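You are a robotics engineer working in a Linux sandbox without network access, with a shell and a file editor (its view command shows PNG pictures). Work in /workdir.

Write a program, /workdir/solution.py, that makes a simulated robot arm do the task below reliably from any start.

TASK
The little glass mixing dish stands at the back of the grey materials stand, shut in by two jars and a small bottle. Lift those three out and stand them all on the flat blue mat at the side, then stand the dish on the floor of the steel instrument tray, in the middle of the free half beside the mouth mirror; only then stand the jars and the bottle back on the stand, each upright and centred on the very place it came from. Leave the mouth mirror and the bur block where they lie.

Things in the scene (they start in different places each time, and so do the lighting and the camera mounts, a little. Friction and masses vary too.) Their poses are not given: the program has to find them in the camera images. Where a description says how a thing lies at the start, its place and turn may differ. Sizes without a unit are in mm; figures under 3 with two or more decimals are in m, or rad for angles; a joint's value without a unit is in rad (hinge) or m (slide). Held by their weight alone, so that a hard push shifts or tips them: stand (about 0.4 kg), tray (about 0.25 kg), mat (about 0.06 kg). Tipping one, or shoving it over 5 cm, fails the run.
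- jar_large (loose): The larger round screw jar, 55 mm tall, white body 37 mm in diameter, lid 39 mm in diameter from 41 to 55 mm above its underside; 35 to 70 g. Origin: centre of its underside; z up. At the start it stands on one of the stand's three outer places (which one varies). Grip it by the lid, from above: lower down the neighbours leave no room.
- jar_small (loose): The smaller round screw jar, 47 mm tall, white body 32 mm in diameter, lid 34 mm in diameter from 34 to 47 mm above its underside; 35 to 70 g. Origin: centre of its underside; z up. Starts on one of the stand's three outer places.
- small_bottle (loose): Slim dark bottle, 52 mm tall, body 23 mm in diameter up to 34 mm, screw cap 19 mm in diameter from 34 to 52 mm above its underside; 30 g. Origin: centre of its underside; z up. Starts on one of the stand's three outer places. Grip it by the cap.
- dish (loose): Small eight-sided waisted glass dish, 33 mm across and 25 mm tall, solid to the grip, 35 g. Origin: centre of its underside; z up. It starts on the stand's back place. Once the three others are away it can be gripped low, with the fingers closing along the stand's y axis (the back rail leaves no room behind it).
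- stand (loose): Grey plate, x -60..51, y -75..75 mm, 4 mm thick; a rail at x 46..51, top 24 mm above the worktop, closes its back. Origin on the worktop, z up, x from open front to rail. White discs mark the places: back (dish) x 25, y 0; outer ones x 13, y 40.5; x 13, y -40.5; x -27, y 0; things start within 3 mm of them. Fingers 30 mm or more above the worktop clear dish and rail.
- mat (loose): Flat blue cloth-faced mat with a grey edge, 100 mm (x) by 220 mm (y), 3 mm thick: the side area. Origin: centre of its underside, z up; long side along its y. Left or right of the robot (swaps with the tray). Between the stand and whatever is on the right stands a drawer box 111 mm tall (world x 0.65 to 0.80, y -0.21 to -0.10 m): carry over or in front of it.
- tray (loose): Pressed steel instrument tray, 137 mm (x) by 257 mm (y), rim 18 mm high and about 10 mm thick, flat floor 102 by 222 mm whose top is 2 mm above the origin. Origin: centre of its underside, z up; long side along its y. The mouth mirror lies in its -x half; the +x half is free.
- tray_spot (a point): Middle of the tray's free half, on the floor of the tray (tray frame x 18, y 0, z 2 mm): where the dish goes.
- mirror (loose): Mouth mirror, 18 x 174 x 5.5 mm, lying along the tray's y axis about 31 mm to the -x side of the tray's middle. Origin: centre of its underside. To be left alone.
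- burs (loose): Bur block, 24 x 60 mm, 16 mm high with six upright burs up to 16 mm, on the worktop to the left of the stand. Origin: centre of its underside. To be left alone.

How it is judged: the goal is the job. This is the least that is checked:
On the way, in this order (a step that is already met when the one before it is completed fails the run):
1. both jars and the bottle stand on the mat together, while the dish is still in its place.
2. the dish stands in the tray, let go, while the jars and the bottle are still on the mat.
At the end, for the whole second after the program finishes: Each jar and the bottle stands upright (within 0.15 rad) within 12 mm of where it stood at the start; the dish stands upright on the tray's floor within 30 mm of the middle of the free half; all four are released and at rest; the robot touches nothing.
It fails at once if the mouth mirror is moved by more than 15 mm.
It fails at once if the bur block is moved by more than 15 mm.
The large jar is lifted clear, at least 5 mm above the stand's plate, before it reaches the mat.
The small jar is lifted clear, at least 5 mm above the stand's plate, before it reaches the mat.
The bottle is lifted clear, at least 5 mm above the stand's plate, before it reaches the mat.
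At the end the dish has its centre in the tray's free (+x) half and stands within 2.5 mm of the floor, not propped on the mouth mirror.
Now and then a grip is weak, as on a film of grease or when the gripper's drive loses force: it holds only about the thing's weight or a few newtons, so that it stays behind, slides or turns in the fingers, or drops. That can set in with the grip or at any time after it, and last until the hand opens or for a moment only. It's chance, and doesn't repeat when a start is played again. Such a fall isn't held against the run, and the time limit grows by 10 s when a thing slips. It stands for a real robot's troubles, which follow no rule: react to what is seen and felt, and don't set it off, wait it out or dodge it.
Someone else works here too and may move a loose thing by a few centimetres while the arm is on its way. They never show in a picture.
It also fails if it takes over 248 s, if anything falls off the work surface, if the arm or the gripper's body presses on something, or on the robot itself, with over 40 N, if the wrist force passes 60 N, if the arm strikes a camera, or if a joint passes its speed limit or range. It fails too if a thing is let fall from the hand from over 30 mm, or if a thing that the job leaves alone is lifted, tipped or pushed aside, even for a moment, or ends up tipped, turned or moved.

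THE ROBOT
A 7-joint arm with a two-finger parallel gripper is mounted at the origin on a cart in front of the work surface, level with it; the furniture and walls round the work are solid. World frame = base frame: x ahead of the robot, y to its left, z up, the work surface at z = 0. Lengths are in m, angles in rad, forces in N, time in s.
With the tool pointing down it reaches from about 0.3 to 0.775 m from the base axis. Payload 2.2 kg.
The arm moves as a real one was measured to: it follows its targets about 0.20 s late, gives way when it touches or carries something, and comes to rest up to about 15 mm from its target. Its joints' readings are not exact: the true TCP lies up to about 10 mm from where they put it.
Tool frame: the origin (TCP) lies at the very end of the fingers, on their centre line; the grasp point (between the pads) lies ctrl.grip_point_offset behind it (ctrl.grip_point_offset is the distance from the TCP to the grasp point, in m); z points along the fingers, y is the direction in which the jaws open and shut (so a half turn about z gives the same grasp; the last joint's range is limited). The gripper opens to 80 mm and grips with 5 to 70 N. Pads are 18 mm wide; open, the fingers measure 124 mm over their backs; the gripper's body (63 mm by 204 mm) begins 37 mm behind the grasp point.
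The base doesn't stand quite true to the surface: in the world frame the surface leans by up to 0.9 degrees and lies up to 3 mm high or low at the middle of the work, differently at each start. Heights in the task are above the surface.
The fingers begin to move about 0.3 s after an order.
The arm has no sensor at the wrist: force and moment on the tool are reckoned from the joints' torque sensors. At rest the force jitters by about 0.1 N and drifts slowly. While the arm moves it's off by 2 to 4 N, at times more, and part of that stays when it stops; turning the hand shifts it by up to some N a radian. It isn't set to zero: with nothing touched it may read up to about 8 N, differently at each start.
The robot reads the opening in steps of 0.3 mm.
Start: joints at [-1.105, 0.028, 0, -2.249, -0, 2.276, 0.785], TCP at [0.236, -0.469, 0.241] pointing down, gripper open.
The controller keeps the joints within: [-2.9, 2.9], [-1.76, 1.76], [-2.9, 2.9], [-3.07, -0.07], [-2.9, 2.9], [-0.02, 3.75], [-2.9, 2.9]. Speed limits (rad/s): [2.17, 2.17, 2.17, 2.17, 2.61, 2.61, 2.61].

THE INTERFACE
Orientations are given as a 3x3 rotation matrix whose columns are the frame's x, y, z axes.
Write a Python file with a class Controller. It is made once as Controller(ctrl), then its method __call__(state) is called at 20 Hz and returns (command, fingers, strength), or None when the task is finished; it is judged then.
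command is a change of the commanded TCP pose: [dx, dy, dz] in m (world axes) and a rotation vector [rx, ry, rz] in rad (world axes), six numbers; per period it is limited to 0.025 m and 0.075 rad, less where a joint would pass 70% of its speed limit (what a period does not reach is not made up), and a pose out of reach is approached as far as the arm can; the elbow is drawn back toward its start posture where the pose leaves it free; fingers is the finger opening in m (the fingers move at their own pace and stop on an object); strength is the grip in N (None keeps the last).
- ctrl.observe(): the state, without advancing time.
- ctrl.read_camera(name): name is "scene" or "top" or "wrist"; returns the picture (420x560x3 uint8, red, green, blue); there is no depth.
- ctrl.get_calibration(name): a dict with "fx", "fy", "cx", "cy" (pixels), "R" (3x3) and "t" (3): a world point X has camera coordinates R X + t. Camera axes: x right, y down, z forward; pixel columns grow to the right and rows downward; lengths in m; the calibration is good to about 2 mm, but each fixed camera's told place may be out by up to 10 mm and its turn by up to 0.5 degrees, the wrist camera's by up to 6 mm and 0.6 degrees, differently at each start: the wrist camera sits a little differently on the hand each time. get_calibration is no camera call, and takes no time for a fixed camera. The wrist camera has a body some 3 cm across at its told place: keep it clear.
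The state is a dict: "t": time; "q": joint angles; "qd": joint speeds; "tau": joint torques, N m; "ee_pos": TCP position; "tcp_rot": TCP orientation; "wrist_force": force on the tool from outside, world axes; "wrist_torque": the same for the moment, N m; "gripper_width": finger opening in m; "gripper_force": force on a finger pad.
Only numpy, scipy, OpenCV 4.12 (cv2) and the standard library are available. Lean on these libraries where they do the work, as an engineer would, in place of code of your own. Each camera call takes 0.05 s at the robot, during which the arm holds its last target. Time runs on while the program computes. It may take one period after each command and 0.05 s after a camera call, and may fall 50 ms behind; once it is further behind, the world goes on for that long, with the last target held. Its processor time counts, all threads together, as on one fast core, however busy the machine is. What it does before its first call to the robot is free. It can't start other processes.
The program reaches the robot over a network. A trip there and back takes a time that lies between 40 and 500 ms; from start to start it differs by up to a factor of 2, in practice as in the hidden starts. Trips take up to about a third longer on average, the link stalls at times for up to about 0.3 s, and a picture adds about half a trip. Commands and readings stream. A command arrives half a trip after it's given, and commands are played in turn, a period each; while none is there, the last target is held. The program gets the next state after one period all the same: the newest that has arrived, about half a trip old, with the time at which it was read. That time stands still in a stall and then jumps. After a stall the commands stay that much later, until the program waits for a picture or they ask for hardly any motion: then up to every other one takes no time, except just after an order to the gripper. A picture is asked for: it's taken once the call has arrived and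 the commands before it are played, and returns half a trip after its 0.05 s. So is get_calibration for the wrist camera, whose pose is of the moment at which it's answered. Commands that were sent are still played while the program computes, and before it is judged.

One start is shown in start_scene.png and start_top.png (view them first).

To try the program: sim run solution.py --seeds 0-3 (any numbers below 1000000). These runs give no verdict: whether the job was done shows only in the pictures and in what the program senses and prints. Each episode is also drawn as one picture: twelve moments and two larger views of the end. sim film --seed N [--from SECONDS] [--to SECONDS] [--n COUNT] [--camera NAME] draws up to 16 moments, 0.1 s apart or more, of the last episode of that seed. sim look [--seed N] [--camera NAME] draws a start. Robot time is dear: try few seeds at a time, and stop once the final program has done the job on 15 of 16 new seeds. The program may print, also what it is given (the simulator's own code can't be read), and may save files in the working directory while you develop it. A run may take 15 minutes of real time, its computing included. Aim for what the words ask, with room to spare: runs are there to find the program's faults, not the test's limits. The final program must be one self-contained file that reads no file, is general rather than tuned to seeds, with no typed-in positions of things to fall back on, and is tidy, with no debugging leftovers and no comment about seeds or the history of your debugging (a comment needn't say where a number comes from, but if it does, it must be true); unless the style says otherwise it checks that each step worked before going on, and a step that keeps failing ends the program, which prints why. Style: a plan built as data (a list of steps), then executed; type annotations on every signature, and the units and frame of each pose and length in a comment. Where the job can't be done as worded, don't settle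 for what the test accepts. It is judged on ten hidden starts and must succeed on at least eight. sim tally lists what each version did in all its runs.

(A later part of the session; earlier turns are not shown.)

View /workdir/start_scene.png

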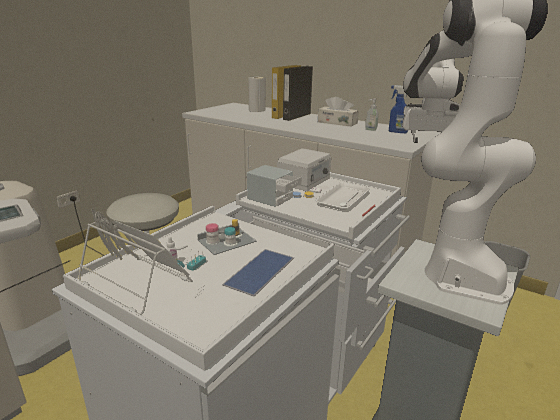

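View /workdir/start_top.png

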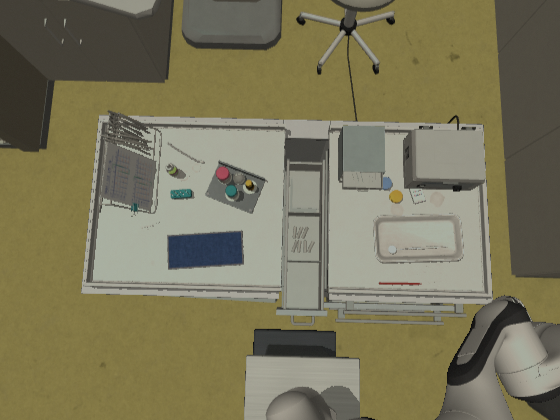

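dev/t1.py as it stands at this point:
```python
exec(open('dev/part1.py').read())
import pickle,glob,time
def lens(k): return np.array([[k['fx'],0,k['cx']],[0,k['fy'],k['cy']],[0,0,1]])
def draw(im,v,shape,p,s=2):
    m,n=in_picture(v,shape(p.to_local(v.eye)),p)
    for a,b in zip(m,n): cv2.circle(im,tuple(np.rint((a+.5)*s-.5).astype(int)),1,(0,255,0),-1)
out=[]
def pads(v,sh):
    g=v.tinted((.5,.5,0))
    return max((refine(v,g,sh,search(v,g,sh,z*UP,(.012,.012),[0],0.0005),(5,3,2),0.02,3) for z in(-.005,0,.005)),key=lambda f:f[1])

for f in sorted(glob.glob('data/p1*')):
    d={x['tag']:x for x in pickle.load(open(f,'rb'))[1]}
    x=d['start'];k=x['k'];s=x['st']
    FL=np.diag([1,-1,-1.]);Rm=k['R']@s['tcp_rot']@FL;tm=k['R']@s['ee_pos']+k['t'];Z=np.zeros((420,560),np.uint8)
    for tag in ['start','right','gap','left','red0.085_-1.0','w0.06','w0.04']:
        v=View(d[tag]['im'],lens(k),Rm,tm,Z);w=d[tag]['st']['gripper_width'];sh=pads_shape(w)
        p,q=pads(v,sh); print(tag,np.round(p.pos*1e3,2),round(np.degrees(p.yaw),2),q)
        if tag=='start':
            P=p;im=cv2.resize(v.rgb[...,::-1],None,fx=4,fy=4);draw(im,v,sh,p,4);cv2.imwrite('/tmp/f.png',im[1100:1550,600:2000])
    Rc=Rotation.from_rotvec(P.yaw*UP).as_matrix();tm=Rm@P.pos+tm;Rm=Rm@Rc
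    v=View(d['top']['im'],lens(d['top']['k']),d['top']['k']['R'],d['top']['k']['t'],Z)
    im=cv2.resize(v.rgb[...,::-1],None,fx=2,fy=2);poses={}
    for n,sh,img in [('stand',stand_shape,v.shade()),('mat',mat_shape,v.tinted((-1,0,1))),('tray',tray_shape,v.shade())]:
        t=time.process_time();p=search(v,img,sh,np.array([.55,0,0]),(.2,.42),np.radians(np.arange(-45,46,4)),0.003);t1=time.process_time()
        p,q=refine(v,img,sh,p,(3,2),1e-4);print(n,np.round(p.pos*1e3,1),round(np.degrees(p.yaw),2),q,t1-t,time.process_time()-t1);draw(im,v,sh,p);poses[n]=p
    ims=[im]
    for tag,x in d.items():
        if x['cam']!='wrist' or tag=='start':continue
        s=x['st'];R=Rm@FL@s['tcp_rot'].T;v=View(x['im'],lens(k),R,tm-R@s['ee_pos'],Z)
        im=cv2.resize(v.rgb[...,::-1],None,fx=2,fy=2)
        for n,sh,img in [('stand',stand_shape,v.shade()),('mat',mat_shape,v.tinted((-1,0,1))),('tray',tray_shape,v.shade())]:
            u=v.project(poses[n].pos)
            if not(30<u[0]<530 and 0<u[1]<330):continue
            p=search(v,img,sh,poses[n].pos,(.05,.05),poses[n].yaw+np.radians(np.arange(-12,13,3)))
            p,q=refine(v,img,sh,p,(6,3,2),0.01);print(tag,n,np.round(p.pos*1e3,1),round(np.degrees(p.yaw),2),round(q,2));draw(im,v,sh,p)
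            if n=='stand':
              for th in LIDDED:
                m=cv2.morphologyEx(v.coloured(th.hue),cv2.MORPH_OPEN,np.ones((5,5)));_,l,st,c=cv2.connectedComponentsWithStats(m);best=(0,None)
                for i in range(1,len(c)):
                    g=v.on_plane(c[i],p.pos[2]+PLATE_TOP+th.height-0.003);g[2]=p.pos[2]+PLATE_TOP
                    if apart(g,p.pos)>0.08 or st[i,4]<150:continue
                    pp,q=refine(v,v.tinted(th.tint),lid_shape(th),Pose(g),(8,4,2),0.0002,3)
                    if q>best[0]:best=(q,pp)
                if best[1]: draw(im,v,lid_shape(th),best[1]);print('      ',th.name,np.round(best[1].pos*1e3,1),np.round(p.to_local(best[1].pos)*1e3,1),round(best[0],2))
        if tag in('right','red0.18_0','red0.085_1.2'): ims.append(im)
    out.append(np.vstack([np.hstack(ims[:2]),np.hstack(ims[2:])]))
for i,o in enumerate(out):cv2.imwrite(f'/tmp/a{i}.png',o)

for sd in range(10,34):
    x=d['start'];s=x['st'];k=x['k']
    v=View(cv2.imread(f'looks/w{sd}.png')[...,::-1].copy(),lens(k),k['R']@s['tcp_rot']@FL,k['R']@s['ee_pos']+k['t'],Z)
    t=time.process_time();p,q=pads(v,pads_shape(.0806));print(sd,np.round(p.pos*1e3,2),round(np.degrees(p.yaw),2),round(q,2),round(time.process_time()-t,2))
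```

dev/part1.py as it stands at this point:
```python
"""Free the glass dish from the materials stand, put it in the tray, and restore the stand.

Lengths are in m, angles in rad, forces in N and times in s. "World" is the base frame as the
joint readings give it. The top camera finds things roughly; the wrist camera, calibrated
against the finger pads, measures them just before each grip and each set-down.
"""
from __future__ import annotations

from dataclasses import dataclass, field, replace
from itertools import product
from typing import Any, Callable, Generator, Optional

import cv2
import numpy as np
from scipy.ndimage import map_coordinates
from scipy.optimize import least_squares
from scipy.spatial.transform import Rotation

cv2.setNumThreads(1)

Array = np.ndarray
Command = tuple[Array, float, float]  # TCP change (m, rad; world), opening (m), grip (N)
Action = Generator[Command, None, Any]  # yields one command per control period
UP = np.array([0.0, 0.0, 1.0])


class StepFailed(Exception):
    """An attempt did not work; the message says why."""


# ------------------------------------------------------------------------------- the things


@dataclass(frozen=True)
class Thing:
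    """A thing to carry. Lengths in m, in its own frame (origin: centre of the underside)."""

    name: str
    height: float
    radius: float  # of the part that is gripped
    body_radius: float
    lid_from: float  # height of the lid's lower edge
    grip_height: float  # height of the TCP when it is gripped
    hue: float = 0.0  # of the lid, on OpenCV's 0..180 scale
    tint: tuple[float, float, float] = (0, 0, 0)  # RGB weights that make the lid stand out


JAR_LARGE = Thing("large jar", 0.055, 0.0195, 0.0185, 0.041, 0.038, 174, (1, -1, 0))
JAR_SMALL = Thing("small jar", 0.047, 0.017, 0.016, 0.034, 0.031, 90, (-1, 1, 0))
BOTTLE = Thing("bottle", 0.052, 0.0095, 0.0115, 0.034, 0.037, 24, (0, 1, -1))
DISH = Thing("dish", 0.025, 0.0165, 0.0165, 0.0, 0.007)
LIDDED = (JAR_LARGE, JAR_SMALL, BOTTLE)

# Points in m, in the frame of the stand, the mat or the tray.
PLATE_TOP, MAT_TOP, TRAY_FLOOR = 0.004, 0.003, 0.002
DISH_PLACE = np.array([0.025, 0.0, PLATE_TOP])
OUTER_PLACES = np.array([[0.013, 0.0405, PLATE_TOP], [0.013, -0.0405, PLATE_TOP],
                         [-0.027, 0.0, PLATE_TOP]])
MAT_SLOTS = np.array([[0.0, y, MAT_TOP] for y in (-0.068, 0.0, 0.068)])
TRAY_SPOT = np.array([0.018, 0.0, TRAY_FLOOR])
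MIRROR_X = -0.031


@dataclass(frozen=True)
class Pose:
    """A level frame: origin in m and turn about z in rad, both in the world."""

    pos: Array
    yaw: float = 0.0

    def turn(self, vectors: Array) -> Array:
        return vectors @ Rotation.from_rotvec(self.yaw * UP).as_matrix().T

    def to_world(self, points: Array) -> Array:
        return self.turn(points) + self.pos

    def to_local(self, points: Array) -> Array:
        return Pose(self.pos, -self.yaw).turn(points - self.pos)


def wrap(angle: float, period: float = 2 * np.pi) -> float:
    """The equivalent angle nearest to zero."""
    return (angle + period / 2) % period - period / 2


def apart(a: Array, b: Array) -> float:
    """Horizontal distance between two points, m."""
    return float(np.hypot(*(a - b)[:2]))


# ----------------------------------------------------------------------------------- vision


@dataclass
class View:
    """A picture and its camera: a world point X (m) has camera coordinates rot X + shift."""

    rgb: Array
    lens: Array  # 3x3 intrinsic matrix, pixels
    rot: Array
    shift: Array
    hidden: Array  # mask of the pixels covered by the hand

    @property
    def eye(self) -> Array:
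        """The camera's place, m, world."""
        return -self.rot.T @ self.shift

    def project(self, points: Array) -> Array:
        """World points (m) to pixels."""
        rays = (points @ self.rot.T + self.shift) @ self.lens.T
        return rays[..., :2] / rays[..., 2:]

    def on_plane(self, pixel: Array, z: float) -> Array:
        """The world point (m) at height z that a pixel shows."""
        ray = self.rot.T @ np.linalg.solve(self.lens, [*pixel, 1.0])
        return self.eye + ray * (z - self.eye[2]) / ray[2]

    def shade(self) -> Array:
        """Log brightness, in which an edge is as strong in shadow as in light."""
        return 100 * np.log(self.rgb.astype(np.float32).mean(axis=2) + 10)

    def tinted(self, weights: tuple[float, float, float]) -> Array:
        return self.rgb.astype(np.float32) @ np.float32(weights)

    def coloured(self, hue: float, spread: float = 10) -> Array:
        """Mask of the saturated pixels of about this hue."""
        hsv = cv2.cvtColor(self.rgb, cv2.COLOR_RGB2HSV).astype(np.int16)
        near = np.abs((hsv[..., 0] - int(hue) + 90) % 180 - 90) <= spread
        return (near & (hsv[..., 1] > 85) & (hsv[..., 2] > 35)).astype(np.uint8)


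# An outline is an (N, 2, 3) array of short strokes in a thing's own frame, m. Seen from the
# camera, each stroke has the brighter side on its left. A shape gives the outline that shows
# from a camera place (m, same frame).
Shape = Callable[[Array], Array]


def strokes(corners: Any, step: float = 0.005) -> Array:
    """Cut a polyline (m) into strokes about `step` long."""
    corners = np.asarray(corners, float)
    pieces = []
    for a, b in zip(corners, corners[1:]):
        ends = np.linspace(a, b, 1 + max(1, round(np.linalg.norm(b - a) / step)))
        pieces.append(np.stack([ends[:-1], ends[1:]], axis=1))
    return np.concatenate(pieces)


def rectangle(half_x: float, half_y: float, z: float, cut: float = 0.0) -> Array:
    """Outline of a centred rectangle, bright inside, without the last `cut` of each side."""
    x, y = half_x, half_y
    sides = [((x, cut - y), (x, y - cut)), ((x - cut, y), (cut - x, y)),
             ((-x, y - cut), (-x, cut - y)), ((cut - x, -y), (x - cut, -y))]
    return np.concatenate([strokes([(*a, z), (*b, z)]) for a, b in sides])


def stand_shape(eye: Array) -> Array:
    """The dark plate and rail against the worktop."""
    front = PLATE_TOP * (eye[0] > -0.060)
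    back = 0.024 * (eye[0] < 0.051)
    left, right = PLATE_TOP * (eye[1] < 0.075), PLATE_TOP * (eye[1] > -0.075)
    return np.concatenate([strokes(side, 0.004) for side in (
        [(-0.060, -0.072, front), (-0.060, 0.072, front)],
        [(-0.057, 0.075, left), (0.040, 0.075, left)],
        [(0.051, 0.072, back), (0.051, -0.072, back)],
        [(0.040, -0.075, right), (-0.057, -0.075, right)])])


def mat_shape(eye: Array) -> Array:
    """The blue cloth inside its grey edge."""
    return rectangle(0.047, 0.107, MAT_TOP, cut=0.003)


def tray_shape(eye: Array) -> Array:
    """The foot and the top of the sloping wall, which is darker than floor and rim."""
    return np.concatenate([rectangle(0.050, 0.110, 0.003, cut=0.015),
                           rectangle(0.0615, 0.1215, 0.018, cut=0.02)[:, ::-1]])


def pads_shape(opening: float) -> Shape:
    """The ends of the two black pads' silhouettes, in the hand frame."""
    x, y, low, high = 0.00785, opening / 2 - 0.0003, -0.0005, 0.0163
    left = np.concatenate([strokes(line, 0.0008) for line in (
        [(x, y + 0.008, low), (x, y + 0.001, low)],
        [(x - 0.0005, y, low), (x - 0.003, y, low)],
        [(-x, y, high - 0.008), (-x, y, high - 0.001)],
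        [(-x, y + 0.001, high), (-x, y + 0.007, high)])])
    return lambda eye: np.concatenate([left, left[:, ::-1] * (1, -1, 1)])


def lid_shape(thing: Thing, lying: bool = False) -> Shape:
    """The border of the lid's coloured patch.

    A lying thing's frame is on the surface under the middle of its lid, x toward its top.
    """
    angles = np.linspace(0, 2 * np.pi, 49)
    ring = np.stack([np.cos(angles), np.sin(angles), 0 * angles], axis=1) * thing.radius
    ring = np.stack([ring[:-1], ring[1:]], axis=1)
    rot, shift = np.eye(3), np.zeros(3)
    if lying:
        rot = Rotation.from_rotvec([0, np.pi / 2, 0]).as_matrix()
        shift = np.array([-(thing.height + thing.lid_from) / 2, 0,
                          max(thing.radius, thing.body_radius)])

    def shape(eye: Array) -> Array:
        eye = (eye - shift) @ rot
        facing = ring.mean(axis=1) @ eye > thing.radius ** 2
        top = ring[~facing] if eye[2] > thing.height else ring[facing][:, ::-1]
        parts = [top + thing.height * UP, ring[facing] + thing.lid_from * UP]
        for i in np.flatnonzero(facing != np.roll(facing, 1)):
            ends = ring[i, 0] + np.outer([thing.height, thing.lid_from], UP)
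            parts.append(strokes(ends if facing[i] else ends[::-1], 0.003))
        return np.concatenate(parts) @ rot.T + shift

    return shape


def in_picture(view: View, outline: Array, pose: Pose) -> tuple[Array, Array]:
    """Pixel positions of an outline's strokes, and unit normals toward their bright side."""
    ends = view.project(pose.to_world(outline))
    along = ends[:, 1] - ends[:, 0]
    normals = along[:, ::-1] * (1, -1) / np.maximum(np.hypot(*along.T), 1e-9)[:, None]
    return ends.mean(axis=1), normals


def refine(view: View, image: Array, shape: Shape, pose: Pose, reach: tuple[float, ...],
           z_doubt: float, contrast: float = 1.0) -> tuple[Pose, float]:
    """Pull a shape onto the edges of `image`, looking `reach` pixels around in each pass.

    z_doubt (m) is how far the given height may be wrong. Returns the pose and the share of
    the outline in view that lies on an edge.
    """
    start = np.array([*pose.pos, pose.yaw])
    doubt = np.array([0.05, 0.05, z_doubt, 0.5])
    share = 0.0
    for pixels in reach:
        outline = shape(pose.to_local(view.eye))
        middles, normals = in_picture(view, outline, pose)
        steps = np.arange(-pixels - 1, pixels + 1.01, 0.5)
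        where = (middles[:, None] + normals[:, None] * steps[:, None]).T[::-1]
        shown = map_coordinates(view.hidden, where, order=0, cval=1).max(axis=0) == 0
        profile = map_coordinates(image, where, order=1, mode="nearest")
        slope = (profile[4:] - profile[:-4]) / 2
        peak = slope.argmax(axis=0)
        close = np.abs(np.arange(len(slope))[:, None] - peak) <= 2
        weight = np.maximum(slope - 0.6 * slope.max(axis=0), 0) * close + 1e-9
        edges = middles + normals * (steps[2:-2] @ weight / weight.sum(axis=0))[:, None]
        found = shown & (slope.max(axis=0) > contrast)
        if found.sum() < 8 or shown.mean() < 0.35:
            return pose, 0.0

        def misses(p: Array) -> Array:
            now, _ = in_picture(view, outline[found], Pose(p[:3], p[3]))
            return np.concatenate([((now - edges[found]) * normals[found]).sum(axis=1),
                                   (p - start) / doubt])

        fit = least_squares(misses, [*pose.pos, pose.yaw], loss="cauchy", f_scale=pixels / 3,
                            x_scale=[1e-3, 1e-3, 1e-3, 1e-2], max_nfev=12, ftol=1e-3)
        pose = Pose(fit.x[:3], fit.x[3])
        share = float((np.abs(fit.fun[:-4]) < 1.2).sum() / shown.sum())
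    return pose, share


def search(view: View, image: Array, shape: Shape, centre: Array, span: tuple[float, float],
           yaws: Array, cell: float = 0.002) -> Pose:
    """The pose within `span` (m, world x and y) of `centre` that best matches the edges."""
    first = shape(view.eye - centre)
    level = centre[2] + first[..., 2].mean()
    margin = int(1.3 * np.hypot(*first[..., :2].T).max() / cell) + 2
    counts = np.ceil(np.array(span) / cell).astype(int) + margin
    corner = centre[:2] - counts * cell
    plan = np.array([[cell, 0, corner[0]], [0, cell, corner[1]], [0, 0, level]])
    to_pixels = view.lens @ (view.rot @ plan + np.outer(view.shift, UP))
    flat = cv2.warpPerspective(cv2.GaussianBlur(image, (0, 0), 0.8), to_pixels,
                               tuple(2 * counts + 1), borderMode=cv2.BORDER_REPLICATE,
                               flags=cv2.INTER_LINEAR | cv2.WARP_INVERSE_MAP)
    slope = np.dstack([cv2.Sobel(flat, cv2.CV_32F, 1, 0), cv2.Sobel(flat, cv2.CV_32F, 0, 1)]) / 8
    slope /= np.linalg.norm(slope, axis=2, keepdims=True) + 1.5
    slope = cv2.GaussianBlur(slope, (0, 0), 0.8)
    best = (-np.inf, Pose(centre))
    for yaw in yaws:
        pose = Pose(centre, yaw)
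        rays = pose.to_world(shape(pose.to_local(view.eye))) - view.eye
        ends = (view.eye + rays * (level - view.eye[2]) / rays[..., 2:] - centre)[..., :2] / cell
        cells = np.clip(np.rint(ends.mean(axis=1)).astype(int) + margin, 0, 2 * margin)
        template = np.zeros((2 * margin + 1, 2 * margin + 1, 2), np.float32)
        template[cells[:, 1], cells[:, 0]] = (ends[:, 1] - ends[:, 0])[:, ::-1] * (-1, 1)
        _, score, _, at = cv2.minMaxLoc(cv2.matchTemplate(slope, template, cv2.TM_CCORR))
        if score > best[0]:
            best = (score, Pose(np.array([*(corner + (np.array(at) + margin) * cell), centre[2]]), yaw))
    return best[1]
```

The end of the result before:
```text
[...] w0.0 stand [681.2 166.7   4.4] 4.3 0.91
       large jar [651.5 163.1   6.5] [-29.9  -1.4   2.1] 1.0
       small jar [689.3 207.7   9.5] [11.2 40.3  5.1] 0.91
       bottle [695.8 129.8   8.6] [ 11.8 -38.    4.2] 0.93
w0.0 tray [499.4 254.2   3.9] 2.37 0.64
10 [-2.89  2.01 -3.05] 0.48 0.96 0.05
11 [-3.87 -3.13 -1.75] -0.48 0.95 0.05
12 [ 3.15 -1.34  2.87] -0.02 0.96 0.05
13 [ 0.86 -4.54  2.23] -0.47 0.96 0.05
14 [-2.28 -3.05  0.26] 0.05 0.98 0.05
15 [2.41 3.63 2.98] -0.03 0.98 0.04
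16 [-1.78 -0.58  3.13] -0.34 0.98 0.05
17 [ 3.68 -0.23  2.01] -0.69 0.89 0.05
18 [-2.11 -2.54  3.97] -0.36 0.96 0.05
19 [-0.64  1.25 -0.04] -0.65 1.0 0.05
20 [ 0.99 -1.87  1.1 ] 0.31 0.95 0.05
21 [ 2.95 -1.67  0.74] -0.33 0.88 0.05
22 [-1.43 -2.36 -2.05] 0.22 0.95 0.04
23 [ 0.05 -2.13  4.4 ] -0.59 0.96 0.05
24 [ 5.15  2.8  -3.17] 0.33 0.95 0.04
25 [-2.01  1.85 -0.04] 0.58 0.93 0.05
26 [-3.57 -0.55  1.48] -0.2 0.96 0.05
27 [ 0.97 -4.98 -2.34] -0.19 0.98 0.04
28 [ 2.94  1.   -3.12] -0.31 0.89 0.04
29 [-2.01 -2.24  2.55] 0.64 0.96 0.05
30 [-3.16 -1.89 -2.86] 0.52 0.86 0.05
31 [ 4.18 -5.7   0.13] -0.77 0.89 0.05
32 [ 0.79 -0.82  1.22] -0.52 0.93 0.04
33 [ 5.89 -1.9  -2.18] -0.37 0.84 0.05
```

```bash
cd /workdir; python3 - <<'E'
s=open('dev/part1.py').read()
a=s.index('        def misses');b=s.index('    return pose, share')
s=s[:a]+'''        def misses(p: Array) -> Array:
            now, _ = in_picture(view, outline[found], Pose(p[:3], p[3]))
            return ((now - edges[found]) * normals[found]).sum(axis=1)

        def cost(p: Array) -> Array:
            return np.concatenate([np.arctan(misses(p) * 2 / pixels), (p - start) / doubt])

        fit = least_squares(cost, [*pose.pos, pose.yaw], x_scale=[1e-3, 1e-3, 1e-3, 1e-2],
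                            max_nfev=12, ftol=1e-3).x
        pose = Pose(fit[:3], fit[3])
        share = float((np.abs(misses(fit)) < 1.3).sum() / shown.sum())
'''+s[b:]
open('dev/part1.py','w').write(s)
E
cat > dev/t3.py <<'E'
exec(open('dev/part1.py').read())
import pickle,glob,time
def lens(k): return np.array([[k['fx'],0,k['cx']],[0,k['fy'],k['cy']],[0,0,1]])
FL=np.diag([1,-1,-1.]);Z=np.zeros((420,560),np.uint8);V=[]
for f,c in zip(sorted(glob.glob('data/p1*')),([.652,.17,.005,-.285],[.681,.166,.004,.073])):
    d={x['tag']:x for x in pickle.load(open(f,'rb'))[1]}
    x=d['start'];k=x['k'];s=x['st'];Rm=k['R']@s['tcp_rot']@FL;tm=k['R']@s['ee_pos']+k['t']
    v=View(x['im'],lens(k),Rm,tm,Z);g=v.tinted((.5,.5,0));sh=pads_shape(.0806)
    P,q=max((refine(v,g,sh,search(v,g,sh,z*UP,(.012,.012),[0],0.0005),(5,3,2),0.02,3) for z in(-.005,0,.005)),key=lambda f:f[1])
    tm=Rm@P.pos+tm;Rm=Rm@Rotation.from_rotvec(P.yaw*UP).as_matrix();L=[]
    for tag,x in d.items():
        if not(tag.startswith('red') or tag=='w0.06'):continue
        s=x['st'];R=Rm@FL@s['tcp_rot'].T;v=View(x['im'],lens(k),R,tm-R@s['ee_pos'],Z)
        p,q=refine(v,v.shade(),stand_shape,Pose(np.array(c[:3]),c[3]),(4,3,2),0.002);L.append((v,p));print(tag,np.round(p.pos*1e3,1),q)
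    V.append(L)
for th0 in LIDDED:
  for dr,dh in product((0,.0003,.0006),(0,.001,.002)):
    th=replace(th0,radius=th0.radius-dr,height=th0.height-dh);Q=[];S=[]
    for L in V:
        X=[]
        for v,p in L:
            m=cv2.morphologyEx(v.coloured(th.hue),cv2.MORPH_OPEN,np.ones((5,5)));_,l,st,c=cv2.connectedComponentsWithStats(m);best=(0,None)
            for i in range(1,len(c)):
                g=v.on_plane(c[i],p.pos[2]+PLATE_TOP+th.height-0.005);g[2]=p.pos[2]+PLATE_TOP
                if apart(g,p.pos)>0.08 or st[i,4]<150:continue
                pp,q=refine(v,v.tinted(th.tint),lid_shape(th),Pose(g),(8,4,2),0.0001,3)
                if q>best[0]:best=(q,pp)
            if best[0]>.5:X.append(p.to_local(best[1].pos));Q.append(best[0])
        S.append(np.std(X,0)[:2]*1e3)
    print(th.name,dr,dh,len(Q),round(np.mean(Q),2),round(min(Q),2),np.round(np.ravel(S),2))
E
python3 dev/t3.py
```

```text
red0.18_0 [652.7 169.8   5.8] 0.925
red0.11_0 [651.9 170.5   5.9] 0.925
red0.085_0 [650.9 170.6   5.1] 0.8333333333333334
red0.085_1.2 [651.3 169.8   4.9] 0.8333333333333334
red0.085_-1.0 [650.5 170.6   4.7] 0.7916666666666666
w0.06 [652.1 170.7   5.7] 0.9
red0.18_0 [682.  165.4   4.6] 1.0
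red0.11_0 [680.8 166.4   3.8] 0.8817204301075269
red0.085_0 [680.2 166.3   3.6] 0.8916666666666667
red0.085_1.2 [680.5 166.4   3.5] 0.9333333333333333
red0.085_-1.0 [679.6 166.4   3.2] 0.7916666666666666
w0.06 [681.3 166.6   4.4] 0.9135802469135802
large jar 0 0 12 0.97 0.88 [0.27 0.33 0.3  0.17]
large jar 0 0.001 12 0.99 0.96 [0.12 0.16 0.16 0.12]
large jar 0 0.002 12 1.0 1.0 [0.12 0.23 0.07 0.36]
large jar 0.0003 0 12 0.97 0.9 [0.28 0.35 0.27 0.16]
large jar 0.0003 0.001 12 0.99 0.95 [0.11 0.17 0.16 0.13]
large jar 0.0003 0.002 12 1.0 1.0 [0.12 0.22 0.06 0.36]
large jar 0.0006 0 12 0.97 0.86 [0.28 0.36 0.27 0.14]
large jar 0.0006 0.001 12 0.99 0.95 [0.11 0.17 0.15 0.14]
large jar 0.0006 0.002 12 0.98 0.91 [0.14 0.21 0.09 0.33]
small jar 0 0 12 0.98 0.77 [0.34 0.38 0.22 0.26]
small jar 0 0.001 12 0.98 0.8 [0.2  0.24 0.13 0.41]
small jar 0 0.002 12 0.99 0.82 [0.13 0.21 0.15 0.58]
small jar 0.0003 0 12 0.97 0.82 [0.34 0.37 0.22 0.26]
small jar 0.0003 0.001 12 0.98 0.8 [0.2  0.24 0.15 0.4 ]
small jar 0.0003 0.002 12 0.99 0.82 [0.1  0.21 0.16 0.56]
small jar 0.0006 0 12 0.98 0.8 [0.32 0.37 0.21 0.27]
small jar 0.0006 0.001 12 0.98 0.8 [0.18 0.24 0.16 0.4 ]
small jar 0.0006 0.002 12 0.95 0.75 [0.11 0.21 0.17 0.45]
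bottle 0 0 10 0.94 0.85 [0.08 0.17 0.21 0.21]
bottle 0 0.001 11 0.92 0.68 [0.04 0.2  0.25 0.28]
bottle 0 0.002 11 0.9 0.72 [0.11 0.18 0.27 0.52]
bottle 0.0003 0 10 0.92 0.83 [0.08 0.16 0.25 0.39]
bottle 0.0003 0.001 11 0.9 0.67 [0.03 0.13 0.24 0.42]
bottle 0.0003 0.002 11 0.87 0.69 [0.08 0.13 0.26 0.58]
bottle 0.0006 0 10 0.89 0.73 [0.08 0.16 0.18 0.45]
bottle 0.0006 0.001 11 0.86 0.65 [0.02 0.11 0.22 0.53]
bottle 0.0006 0.002 11 0.8 0.64 [0.09 0.14 0.3  0.68]
```

```bash
cd /workdir; python3 - <<'E'
s=open('dev/part1.py').read()
s=s.replace('''    rot, shift = np.eye(3), np.zeros(3)
    if lying''','''    rim = thing.height - 0.001  # the top edge is rounded
    rot, shift = np.eye(3), np.zeros(3)
    if lying''').replace("top + thing.height * UP","top + rim * UP").replace("np.outer([thing.height, thing.lid_from]","np.outer([rim, thing.lid_from]")
open('dev/part1.py','w').write(s)
E
cat > dev/part2.py <<'E'


def blobs(mask: Array, smallest: float, largest: float) -> list[Array]:
    """Centres (pixels) of the mask's patches whose area lies between the limits."""
    mask = cv2.morphologyEx(mask, cv2.MORPH_OPEN, np.ones((3, 3), np.uint8))
    _, _, stats, centres = cv2.connectedComponentsWithStats(mask)
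    return [c for c, area in zip(centres[1:], stats[1:, cv2.CC_STAT_AREA])
            if smallest <= area <= largest]


def lid_patches(view: View, thing: Thing, near: Array) -> list[Array]:
    """Centres (pixels) of the patches that could be the lid of a thing near a world point."""
    depth = (view.rot @ (near + thing.height * UP) + view.shift)[2]
    area = np.pi * (thing.radius * view.lens[0, 0] / depth) ** 2
    return blobs(view.coloured(thing.hue), 0.15 * area, 5 * area)


@dataclass(frozen=True)
class Fixture:
    """The stand, the mat or the tray. Lengths in m, in its own frame."""

    name: str
    shape: Shape
    x_range: tuple[float, float]  # of its flat top
    half_y: float
    top: float
    least_share: float  # of the outline that must be on edges for a sighting to count

    def image(self, view: View) -> Array:
        return view.tinted((-1, 0, 1)) if self is MAT else view.shade()


STAND = Fixture("stand", stand_shape, (-0.060, 0.051), 0.075, PLATE_TOP, 0.55)
MAT = Fixture("mat", mat_shape, (-0.050, 0.050), 0.110, MAT_TOP, 0.55)
TRAY = Fixture("tray", tray_shape, (-0.051, 0.051), 0.111, TRAY_FLOOR, 0.35)
FIXTURES = (STAND, MAT, TRAY)


# -------------------------------------------------------------------------------- clearance


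@dataclass(frozen=True)
class Block:
    """An upright obstacle: a rectangle of half sizes `half`, grown by `radius`. All in m."""

    pose: Pose  # of the centre of its foot
    half: tuple[float, float]
    height: float
    radius: float = 0.0

    def distance(self, points: Array) -> Array:
        """How far world points are from it, m; negative inside."""
        local = self.pose.to_local(points)
        dx, dy = np.abs(local[..., 0]) - self.half[0], np.abs(local[..., 1]) - self.half[1]
        aside = np.hypot(np.maximum(dx, 0), np.maximum(dy, 0)) + np.minimum(np.maximum(dx, dy), 0)
        return np.maximum(aside - self.radius, local[..., 2] - self.height)


def keep_out(x0: float, x1: float, y0: float, y1: float, height: float) -> Block:
    """A box between world coordinates, m."""
    return Block(Pose(np.array([x0 + x1, y0 + y1, 0]) / 2), ((x1 - x0) / 2, (y1 - y0) / 2), height)


# The fixed furnishings of the two carts.
FURNITURE = [
    keep_out(0.60, 0.81, -0.22, -0.09, 0.118),  # drawer box with its open drawer
    keep_out(0.62, 0.81, -0.50, -0.28, 0.132),  # appliance beside it
    keep_out(0.56, 0.66, -0.42, -0.21, 0.020),  # lids and dishes in front of these
    keep_out(0.52, 0.82, 0.43, 0.62, 0.170),  # wire rack
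    keep_out(0.645, 0.685, 0.375, 0.415, 0.085),  # dropper bottle
    keep_out(0.28, 0.335, -0.55, 0.65, 0.030),  # front rims
    keep_out(0.80, 0.85, -0.55, 0.65, 0.030),  # back rims
]


def hand_points(opening: float) -> Array:
    """Points on the fingers, the gripper's body and the wrist camera, m, hand frame."""
    fingers = [(x, side * (opening / 2 + y * thick), z)
               for z, thick in ((0, 0.014), (0.018, 0.015), (0.032, 0.021))
               for x, y, side in product((-0.0095, 0, 0.0095), (0, 1), (-1, 1))]
    body = [(x, y, 0.045) for x, y in product((-0.031, 0, 0.031), np.linspace(-0.1, 0.1, 9))]
    camera = np.array([0.085, 0.014, 0.090]) + 0.022 * np.vstack([np.eye(3), -np.eye(3)])
    return np.vstack([fingers, body, camera])


def load_points(thing: Thing) -> Array:
    """Points round the underside of a thing that is held upright, m, hand frame."""
    angles = np.linspace(0, 2 * np.pi, 12, endpoint=False)
    return np.stack([thing.radius * np.cos(angles), thing.radius * np.sin(angles),
                     np.full(12, -thing.grip_height)], axis=1)


# A hand pose is six numbers: the TCP (m, world), then yaw, pitch and roll (rad) of the hand
# frame, whose z runs from the TCP up into the wrist and whose x points to the camera's side.
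TOOL_TO_HAND = np.diag([1.0, -1.0, -1.0])


def hand_pose(tcp: Array, yaw: float, pitch: float = 0.0) -> Array:
    return np.array([*tcp, yaw, pitch, 0.0])


def attitude(poses: Array) -> Rotation:
    return Rotation.from_euler("ZYX", poses[..., 3:])


def clearance(poses: Array, points: Array, blocks: list[Block]) -> Array:
    """For each hand pose, the least distance (m) of hand-frame points from the blocks."""
    world = points @ attitude(poses).as_matrix().transpose(0, 2, 1) + poses[:, None, :3]
    return np.min([block.distance(world).min(axis=1) for block in blocks], axis=0)


def best_yaw(tcp: Array, points: Array, blocks: list[Block], liked: float, free: float) -> float:
    """The yaw within `free` of `liked` (rad) that leaves the most room, or room enough."""
    turns = np.linspace(-free, free, 25)
    room = clearance(np.array([hand_pose(tcp, liked + turn) for turn in turns]), points, blocks)
    return liked + turns[np.argmax(np.minimum(room, 0.014) - 0.002 * np.abs(turns))]


def route(start: Array, end: Array, points: Array, blocks: list[Block]) -> Array:
    """Hand poses along the lowest, shortest arc between two poses that keeps clear."""
    s = np.linspace(0, 1, 33)[:, None]
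    bends = sorted(product(np.arange(-0.24, 0.13, 0.06), np.arange(-0.2, 0.21, 0.1)),
                   key=lambda bend: np.hypot(*bend))
    for rise in (0.0, 0.04, 0.08, 0.14):
        line = start + s * (end - start) + hand_pose(rise * UP, 0)
        needed = min(0.012, clearance(line[[0, -1]], points, blocks).min() - 0.001)
        allowed = needed + (0.012 - needed) * np.clip(8 * np.minimum(s, 1 - s)[:, 0] - 0.5, 0, 1)
        for bend in bends if needed > 0 else []:
            arc = line + 2 * s * (1 - s) * hand_pose((*bend, 0), 0)
            radius = np.hypot(arc[1:-1, 0], arc[1:-1, 1])
            if radius.min() > 0.33 and radius.max() < 0.77 and (
                    clearance(arc, points, blocks) >= allowed).all():
                return np.vstack([start, arc, end])
    raise StepFailed("no clear route")


# -------------------------------------------------------------------------------- the robot

PERIOD = 0.05  # s
GRIP_FORCE = 25.0  # N
FAST, CARRY, SLOW = 0.35, 0.22, 0.07  # peak TCP speeds, m/s
TURN_SPEED = 1.1  # peak, rad/s


class Robot:
    """Motion, gripper and cameras. Poses are hand poses in the world."""

    def __init__(self, ctrl: Any) -> None:
        self.ctrl = ctrl
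        self.state: dict[str, Any] = ctrl.observe()
        self.sent = np.zeros(6)  # the pose commanded so far
        self.sent = self.pose()
        self.opening = 0.08  # m, as commanded
        self.held: Optional[float] = None  # width (m) of the thing in the fingers
        told = ctrl.get_calibration("wrist")
        self.lens = self.intrinsics(told)
        self.mount_rot = told["R"] @ attitude(self.sent).as_matrix()  # hand frame to camera
        self.mount_shift = told["R"] @ self.sent[:3] + told["t"]

    @staticmethod
    def intrinsics(told: dict[str, Any]) -> Array:
        return np.array([[told["fx"], 0, told["cx"]], [0, told["fy"], told["cy"]], [0, 0, 1]])

    def pose(self) -> Array:
        """The measured hand pose."""
        yaw, pitch, roll = Rotation.from_matrix(self.state["tcp_rot"] @ TOOL_TO_HAND).as_euler("ZYX")
        return np.array([*self.state["ee_pos"], self.sent[3] + wrap(yaw - self.sent[3]), pitch, roll])

    def push(self) -> float:
        """Upward force on the tool, N, with the sensor's offset."""
        return float(self.state["wrist_force"][2])

    # Cameras

    def top_view(self) -> View:
        rgb, told = self.ctrl.read_camera("top"), self.ctrl.get_calibration("top")
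        self.state = self.ctrl.observe()
        return View(rgb, self.intrinsics(told), told["R"], told["t"], np.zeros(rgb.shape[:2], np.uint8))

    def hand_view(self) -> View:
        """A wrist picture whose "world" is the hand frame."""
        rgb = self.ctrl.read_camera("wrist")
        self.state = self.ctrl.observe()
        return View(rgb, self.lens, self.mount_rot, self.mount_shift, np.zeros(rgb.shape[:2], np.uint8))

    def wrist_view(self) -> View:
        view = self.hand_view()
        inner = self.state["gripper_width"] / 2
        for side in (-1, 1):
            for lower, upper in (((0, 0), (0.018, 0)), ((0.018, 0), (0.046, 0.004))):
                corners = [(x, side * (inner + y + back), z) for x in (-0.009, 0.009)
                           for y in (0, 0.016) for z, back in (lower, upper)]
                hull = cv2.convexHull(np.rint(view.project(np.array(corners))).astype(np.int32))
                cv2.fillConvexPoly(view.hidden, hull, 1)
        view.hidden[int(view.project(np.array([0.031, 0, 0.046]))[1]) - 5:] = 1
        pose = self.pose()
        rot = view.rot @ attitude(pose).as_matrix().T
        return replace(view, rot=rot, shift=view.shift - rot @ pose[:3])

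    def calibrate(self) -> None:
        """Correct the wrist camera's told mount by where it sees the finger pads."""
        view = self.hand_view()
        image, shape = view.tinted((0.5, 0.5, 0)), pads_shape(self.state["gripper_width"])
        starts = [search(view, image, shape, z * UP, (0.012, 0.012), np.zeros(1), 0.0005)
                  for z in (-0.005, 0.0, 0.005)]
        pads, share = max((refine(view, image, shape, start, (5, 3, 2), 0.02, 3) for start in starts),
                          key=lambda fit: fit[1])
        if share < 0.6:
            raise StepFailed("the wrist camera does not show the finger pads")
        self.mount_shift = self.mount_shift + self.mount_rot @ pads.pos
        self.mount_rot = self.mount_rot @ Rotation.from_rotvec(pads.yaw * UP).as_matrix()

    # Motion

    def send(self, target: Array) -> Action:
        """Command one period's motion; notices when a held thing has left the fingers."""
        turn = (attitude(target) * attitude(self.sent).inv()).as_rotvec()
        command = np.concatenate([target[:3] - self.sent[:3], turn])
        self.sent = target
        yield command, self.opening, GRIP_FORCE
        if self.held is not None and self.state["gripper_width"] < self.held - 0.006:
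            self.held = None
            raise Slipped("it slipped out of the fingers")

    def wait(self, seconds: float) -> Action:
        for _ in range(round(seconds / PERIOD)):
            yield from self.send(self.sent)

    def follow(self, poses: Array, speed: float, guard: float = np.inf) -> Action:
        """Move smoothly through poses; stop and return True if pushed up by `guard` N."""
        poses = np.vstack([self.sent, poses])
        legs = np.diff(poses, axis=0)
        times = np.hypot(np.linalg.norm(legs[:, :3], axis=1) / speed,
                         np.linalg.norm(legs[:, 3:], axis=1) / TURN_SPEED)
        marks = np.concatenate([[0], np.cumsum(times + 1e-9)])
        ramp = min(0.6, 0.15 + marks[-1])
        clock = np.arange(PERIOD / 2, marks[-1] + ramp, PERIOD)
        pace = np.sin(np.pi / 2 * np.minimum(np.minimum(clock, marks[-1] + ramp - clock) / ramp, 1)) ** 2
        free = self.push()
        for mark in np.cumsum(pace) / pace.sum() * marks[-1]:
            yield from self.send(np.array([np.interp(mark, marks, axis) for axis in poses.T]))
            if self.push() - free > guard:
                return True
        return False

    def shift(self, change: Array, speed: float = SLOW, guard: float = np.inf) -> Action:
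        return (yield from self.follow(self.sent + change, speed, guard))

    def rise(self, height: float, speed: float = 0.12) -> Action:
        yield from self.shift(hand_pose(height * UP, 0), speed)

    def rest(self) -> Action:
        """Wait until the commands have been played and the arm stands still."""
        yield from self.wait(0.25)
        self.ctrl.get_calibration("wrist")  # answered only after the commands before it
        for _ in range(30):
            yield from self.send(self.sent)
            if np.abs(self.state["qd"]).max() < 0.015:
                break

    def trim(self, goal: Array, across: float, along_z: float) -> Action:
        """From rest, work off the error that joint friction leaves, to the tolerances (m)."""
        for _ in range(4):
            error = goal - self.pose()
            if np.hypot(*error[:2]) < across and abs(error[2]) < along_z:
                break
            yield from self.shift(error)
            yield from self.rest()

    # Gripper

    def fingers(self, opening: float) -> Action:
        """Order an opening (m) and wait until the fingers have stopped."""
        self.held, self.opening = None, opening
        start, widths = self.state["gripper_width"], {}
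        for _ in range(60):
            yield from self.send(self.sent)
            now, width = self.state["t"], self.state["gripper_width"]
            widths[now] = width
            earlier = [w for t, w in widths.items() if t < now - 0.15]
            stopped = earlier and abs(earlier[-1] - width) < 0.0004 and abs(width - start) > 0.002
            if stopped or abs(width - opening) < 0.0012:
                break


class Slipped(StepFailed):
    """The thing has left the fingers."""
E
cat > dev/part3.py <<'E'


# ---------------------------------------------------------------------- what is known to be where

WORK_CENTRE, WORK_SPAN = np.array([0.56, 0.03, 0.0]), (0.22, 0.47)  # m, world: both cart tops
BUR_HUE = 90


class Scene:
    """The latest pose (world) of everything, and how to measure it again."""

    def __init__(self, top: View) -> None:
        """Find everything roughly in the first top picture."""
        self.fixtures: dict[Fixture, Pose] = {}
        self.things: dict[Thing, Pose] = {}
        for fixture in FIXTURES:
            self.find_from_top(top, fixture)
        stand = self.fixtures[STAND]
        for thing in LIDDED:
            level = PLATE_TOP + thing.height - 0.003
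            spots = [top.on_plane(pixel, level) for pixel in lid_patches(top, thing, stand.pos)]
            spot = min(spots, key=lambda p: apart(p, stand.pos), default=None)
            if spot is None or apart(spot, stand.pos) > 0.1:
                raise StepFailed(f"the {thing.name} is not on the stand")
            self.things[thing], _ = refine(top, top.tinted(thing.tint), lid_shape(thing),
                                           Pose(np.array([*spot[:2], PLATE_TOP])), (2, 2), 1e-4, 3)
        self.things[DISH] = Pose(stand.to_world(DISH_PLACE))
        # Where each stood at the start, m, stand frame.
        self.homes = {thing: stand.to_local(self.things[thing].pos) for thing in LIDDED}
        teal = [top.on_plane(pixel, 0.016) * (1, 1, 0) for pixel in blobs(top.coloured(BUR_HUE), 90, 500)]
        self.burs = [Block(Pose(p), (0, 0), 0.034, 0.045) for p in teal
                     if apart(p, self.things[JAR_SMALL].pos) > 0.025]

    def find_from_top(self, top: View, fixture: Fixture) -> None:
        image = fixture.image(top)
        centre, span = WORK_CENTRE, WORK_SPAN
        rough = search(top, image, fixture.shape, centre, span, np.radians(np.arange(-60, 61, 4)), 0.003)
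        pose, share = refine(top, image, fixture.shape, rough, (3, 2), 1e-4)
        if share < fixture.least_share:
            raise StepFailed(f"the top camera does not show the {fixture.name}")
        self.fixtures[fixture] = pose

    def support(self, point: Array) -> Optional[Fixture]:
        """The fixture whose flat top is under a world point."""
        for fixture, pose in self.fixtures.items():
            x, y, _ = pose.to_local(point)
            if fixture.x_range[0] < x < fixture.x_range[1] and abs(y) < fixture.half_y:
                return fixture
        return None

    def worktop(self, point: Array) -> float:
        """Height of the worktop (m, world) at a point, from the fixtures near it."""
        places = [pose.pos for pose in self.fixtures.values()]
        return float(np.average([p[2] for p in places],
                                weights=[1 / (apart(p, point) + 0.01) ** 3 for p in places]))

    def ground(self, point: Array) -> Array:
        """The point (m, world) on which a thing at this place rests."""
        fixture = self.support(point)
        z = self.fixtures[fixture].pos[2] + fixture.top if fixture else self.worktop(point)
        return np.array([point[0], point[1], z])

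    def blocks(self, without: Optional[Thing] = None) -> list[Block]:
        """Everything that stands higher than the plate."""
        stand, tray = self.fixtures[STAND], self.fixtures[TRAY]
        parts = [(stand, 0.0485, 0, (0.0025, 0.075), 0.024), (tray, MIRROR_X, 0, (0.009, 0.087), 0.008)]
        for side in (-1, 1):
            parts += [(tray, side * 0.060, 0, (0.009, 0.129), 0.018),
                      (tray, 0, side * 0.120, (0.069, 0.009), 0.018)]
        return (FURNITURE + self.burs
                + [Block(Pose(base.to_world(np.array([x, y, 0])), base.yaw), half, height)
                   for base, x, y, half, height in parts]
                + [Block(pose, (0, 0), thing.height, max(thing.radius, thing.body_radius))
                   for thing, pose in self.things.items() if thing is not without])

    def see_fixture(self, view: View, fixture: Fixture, z_doubt: float = 3e-4) -> bool:
        """Measure a fixture in a wrist picture; what stands on it is taken to move with it."""
        old, image = self.fixtures[fixture], fixture.image(view)
        rough = search(view, image, fixture.shape, old.pos, (0.06, 0.06),
                       old.yaw + np.radians(np.arange(-20, 21, 4)))
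        fits = [refine(view, image, fixture.shape, start, (6, 3, 2), z_doubt) for start in (old, rough)]
        new, share = fits[fits[1][1] > fits[0][1] + 0.05]
        note("fixture", fixture.name, new.pos, np.degrees(new.yaw), "moved", new.pos - old.pos, "share", [round(f[1], 2) for f in fits])
        if share < fixture.least_share:
            return False
        for thing, pose in self.things.items():
            if self.support(pose.pos) is fixture:
                self.things[thing] = Pose(new.to_world(old.to_local(pose.pos)), pose.yaw)
        self.fixtures[fixture] = new
        return True

    def see_thing(self, view: View, thing: Thing) -> bool:
        """Measure an upright thing in a wrist picture."""
        old = self.things[thing]
        if thing is DISH:
            return True
        image, shape = view.tinted(thing.tint), lid_shape(thing)
        level = old.pos[2] + thing.height - 0.005
        starts = [old.pos] + [view.on_plane(pixel, level) for pixel in lid_patches(view, thing, old.pos)]
        fits = [refine(view, image, shape, Pose(self.ground(p)), (8, 4, 2), 1e-4, 3) for p in starts]
        new, share = max(fits, key=lambda fit: fit[1] - apart(fit[0].pos, old.pos))
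        note("thing", thing.name, new.pos, "moved", new.pos - old.pos, "share", share)
        if share < 0.7:
            return False
        self.things[thing] = new
        return True


# ---------------------------------------------------------------------------------- the job

HOVER = 0.085  # m: the TCP above the worktop when the empty hand looks or travels
CARRY_HEIGHT = 0.040  # m: a carried thing's underside above the worktop
SURVEY_HEIGHT = 0.17  # m
ATTEMPTS = 4


@dataclass(frozen=True, eq=False)
class Step:
    """Stand a thing on a spot (m, fixture frame), to within `tolerance` (m)."""

    thing: Thing
    fixture: Fixture
    spot: Array
    tolerance: float


def build_plan(scene: Scene) -> list[Step]:
    """The front thing leaves first, for the farthest slot; they return in reverse order."""
    stand, mat = scene.fixtures[STAND], scene.fixtures[MAT]
    order = sorted(LIDDED, key=lambda thing: scene.homes[thing][0])
    slots = sorted(MAT_SLOTS, key=lambda slot: -apart(mat.to_world(slot), stand.pos))
    return ([Step(thing, MAT, slot, 0.015) for thing, slot in zip(order, slots)]
            + [Step(DISH, TRAY, TRAY_SPOT, 0.012)]
            + [Step(thing, STAND, scene.homes[thing], 0.004) for thing in reversed(order)])


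class Job:
    def __init__(self, robot: Robot) -> None:
        self.robot = robot
        self.scene: Scene

    def run(self) -> Action:
        try:
            yield from self.survey()
            for step in build_plan(self.scene):
                yield from self.execute(step)
            yield from self.robot.rest()
            print("Done.")
        except StepFailed as failure:
            print(f"Stopped: {failure}.")

    def survey(self) -> Action:
        robot = self.robot
        self.scene = scene = Scene(robot.top_view())
        robot.calibrate()
        for fixture in sorted((MAT, TRAY), key=lambda f: scene.fixtures[f].pos[1]) + [STAND]:
            height = SURVEY_HEIGHT - 0.03 * (fixture is STAND)
            spot = scene.fixtures[fixture].pos + (-0.025, 0, height)
            yield from robot.follow(hand_pose(spot, 0), FAST)
            yield from robot.rest()
            view = robot.wrist_view()
            if not scene.see_fixture(view, fixture, 0.01):
                raise StepFailed(f"the wrist camera does not show the {fixture.name}")
        for thing in LIDDED:
            if scene.see_thing(view, thing):
                place = scene.fixtures[STAND].to_local(scene.things[thing].pos)
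                note("home", thing.name, scene.homes[thing], place)
                if apart(place, scene.homes[thing]) < 0.005:
                    scene.homes[thing] = place

    def execute(self, step: Step) -> Action:
        for _ in range(ATTEMPTS):
            try:
                yield from self.pick(step.thing)
                yield from self.place(step)
                yield from self.verify(step)
                return
            except StepFailed as failure:
                reason = f"{step.thing.name} to the {step.fixture.name}: {failure}"
                print(f"{self.robot.state['t']:.0f} s: {reason}")
                raise
        raise StepFailed(reason)

    def travel(self, goal: Array, load: Optional[Thing] = None) -> Action:
        robot = self.robot
        if load is None:
            points = hand_points(robot.opening)
        else:
            points = np.vstack([hand_points(2 * load.radius), load_points(load)])
        path = route(robot.sent, goal, points, self.scene.blocks(load))
        note("route", path[0], path[17], path[-1])
        yield from robot.follow(path, CARRY if load else FAST)
        yield from robot.rest()
        note("arrived", robot.pose() - goal)

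    def grip_yaw(self, thing: Thing, point: Array, opening: float) -> float:
        fixture = self.scene.support(point)
        liked, free = 0.0, np.pi / 2
        if thing is DISH and fixture:
            liked, free = self.scene.fixtures[fixture].yaw, 0.6
        return best_yaw(point + thing.grip_height * UP, hand_points(opening),
                        self.scene.blocks(thing), liked, free)

    def pick(self, thing: Thing) -> Action:
        robot, scene = self.robot, self.scene
        robot.opening = 2 * thing.radius + 0.02
        for _ in range(3):
            expected = scene.things[thing].pos
            yaw = self.grip_yaw(thing, expected, robot.opening)
            yield from self.travel(hand_pose((*expected[:2], scene.worktop(expected) + HOVER), yaw))
            view = robot.wrist_view()
            if fixture := scene.support(expected):
                scene.see_fixture(view, fixture)
            if not scene.see_thing(view, thing):
                raise StepFailed("it is not in view")
            if apart(scene.things[thing].pos, expected) < 0.006:
                break
        goal = hand_pose(scene.things[thing].pos + thing.grip_height * UP, yaw)
        note("room", clearance(goal[None], hand_points(robot.opening), scene.blocks(thing)))
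        yield from robot.shift((goal - robot.pose()) * (1, 1, 0, 1, 1, 1))
        if (yield from robot.shift(hand_pose((goal[2] - robot.pose()[2]) * UP, 0), guard=12)):
            raise StepFailed("the fingers met something")
        yield from robot.rest()
        note("down", robot.pose() - goal)
        yield from robot.trim(goal, 0.002, 0.002)
        note("trimmed", robot.pose() - goal)
        scene.see_thing(robot.wrist_view(), thing)
        yield from robot.fingers(0.0)
        width = robot.state["gripper_width"]
        note("width", width * 1e3, robot.state["gripper_force"])
        if abs(width - 2 * thing.radius) > 0.005:
            raise StepFailed(f"the fingers closed to {width * 1000:.0f} mm")
        robot.held = width
        hand = robot.pose()
        self.in_hand = attitude(hand).inv().apply(scene.things[thing].pos - hand[:3]) * (1, 0, 1)
        note("in hand", self.in_hand)
        scene.see_thing(robot.wrist_view(), thing)
        yield from robot.rise(scene.worktop(hand[:3]) + CARRY_HEIGHT - scene.things[thing].pos[2])

    def place(self, step: Step) -> Action:
        robot, scene, thing = self.robot, self.scene, step.thing
        opening = 2 * thing.radius + 0.014
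        del scene.things[thing]
        for _ in range(3):
            expected = scene.fixtures[step.fixture].to_world(step.spot)
            yaw = self.grip_yaw(thing, expected, opening)
            above = (*expected[:2], scene.worktop(expected) + CARRY_HEIGHT + thing.grip_height)
            yield from self.travel(hand_pose(above, yaw), thing)
            view = robot.wrist_view()
            if not scene.see_fixture(view, step.fixture):
                raise StepFailed(f"the {step.fixture.name} is not in view")
            spot = scene.fixtures[step.fixture].to_world(step.spot)
            if apart(spot, expected) < 0.006:
                break
        goal = hand_pose(spot - Pose(spot, yaw).turn(self.in_hand) + 0.005 * UP, yaw)
        yield from robot.shift((goal - robot.pose()) * (1, 1, 0, 1, 1, 1))
        yield from robot.shift(hand_pose((goal[2] - robot.pose()[2]) * UP, 0), guard=10)
        yield from robot.rest()
        note("down", robot.pose() - goal)
        yield from robot.trim(goal, 0.0015, 0.003)
        note("trimmed", robot.pose() - goal)
        touched = yield from robot.shift(hand_pose(-0.018 * UP, 0), 0.01, guard=5)
        yield from robot.rest()
        note("touched", touched, robot.pose() - goal + hand_pose(0.005 * UP, 0), robot.sent - robot.pose())
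        scene.things[thing] = Pose(spot)
        yield from robot.fingers(opening)
        yield from robot.rise(scene.worktop(spot) + HOVER - robot.sent[2])

    def verify(self, step: Step) -> Action:
        robot, scene = self.robot, self.scene
        yield from robot.rest()
        view = robot.wrist_view()
        if not (scene.see_fixture(view, step.fixture) and scene.see_thing(view, step.thing)):
            raise StepFailed("it is not seen standing there")
        miss = apart(scene.fixtures[step.fixture].to_local(scene.things[step.thing].pos), step.spot)
        print(f"{robot.state['t']:.0f} s: the {step.thing.name} stands on the {step.fixture.name}, {miss * 1000:.1f} mm from its spot")
        if miss > step.tolerance:
            raise StepFailed(f"it stands {miss * 1000:.0f} mm off")


class Controller:
    def __init__(self, ctrl: Any) -> None:
        self.robot = Robot(ctrl)
        self.commands = Job(self.robot).run()

    def __call__(self, state: dict[str, Any]) -> Optional[Command]:
        self.robot.state = state
        return next(self.commands, None)
E
cat > dev/shim.py <<'E'

# ---- dev recording
import pickle, os, time, traceback, zlib
_R=dict(log=[],pics=[],notes=[]);_C=[None]
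def note(*a):
    f=lambda x:(np.array2string(np.round(x*1e3,1),suppress_small=True) if isinstance(x,np.ndarray) else f'{x:.2f}' if isinstance(x,float) else str(x))
    _R['notes'].append(f"{_C[0].robot.state['t']:.2f} "+' '.join(map(f,a)))
_print=print
def print(*a): _print(*a); note('PRINT',*a)
for _n in('wrist_view','top_view'):
    def _w(f,n):
        def g(self):
            v=f(self);_R['pics'].append((n,self.state,v.rgb,v.lens,v.rot,v.shift,v.hidden));note('PIC',len(_R['pics'])-1,n);return v
        return g
    setattr(Robot,_n,_w(getattr(Robot,_n),_n))
_Base=Controller
class Controller(_Base):
    def __init__(s,ctrl):
        _C[0]=s;super().__init__(ctrl)
    def __call__(s,st):
        try:c=super().__call__(st)
        except Exception: _print(traceback.format_exc());c=None
        _R['log'].append((st,s.robot.sent,s.robot.opening))
        if c is None:
            n=f"data/r{int(time.time()*10)%10**7:07d}_{zlib.crc32(_R['pics'][0][2].tobytes())%1000}";_print('saved',n)
            pickle.dump(_R,open(n+'.pkl','wb'));open(n+'.txt','w').write('\n'.join(_R['notes']))
        return c
E
cat dev/part1.py dev/part2.py dev/part3.py dev/shim.py > dev/run.py; time sim run dev/run.py --seeds 5
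```

```text
seed 5: ran (139.35 s, 1.84 s of it while the program computed)
  peaks (forces smoothed over 0.04 s; joint_speed as a share of its limit): {'wrist_N': 8.36, 'joint_speed': 0.5}
  printed:
    35 s: the large jar stands on the mat, 2.9 mm from its spot
    62 s: the small jar stands on the mat, 3.3 mm from its spot
    88 s: the bottle stands on the mat, 1.3 mm from its spot
    112 s: the dish stands on the tray, 0.0 mm from its spot
    138 s: the bottle stands on the stand, 4.1 mm from its spot
    138 s: bottle to the stand: it stands 4 mm off
    Stopped: it stands 4 mm off.
    saved data/r2139820_868
seed 5 drawn, picture: /workdir/pics/film_4_5.png
1 run

real	1m30.086s
user	0m0.027s
sys	0m0.000s
```

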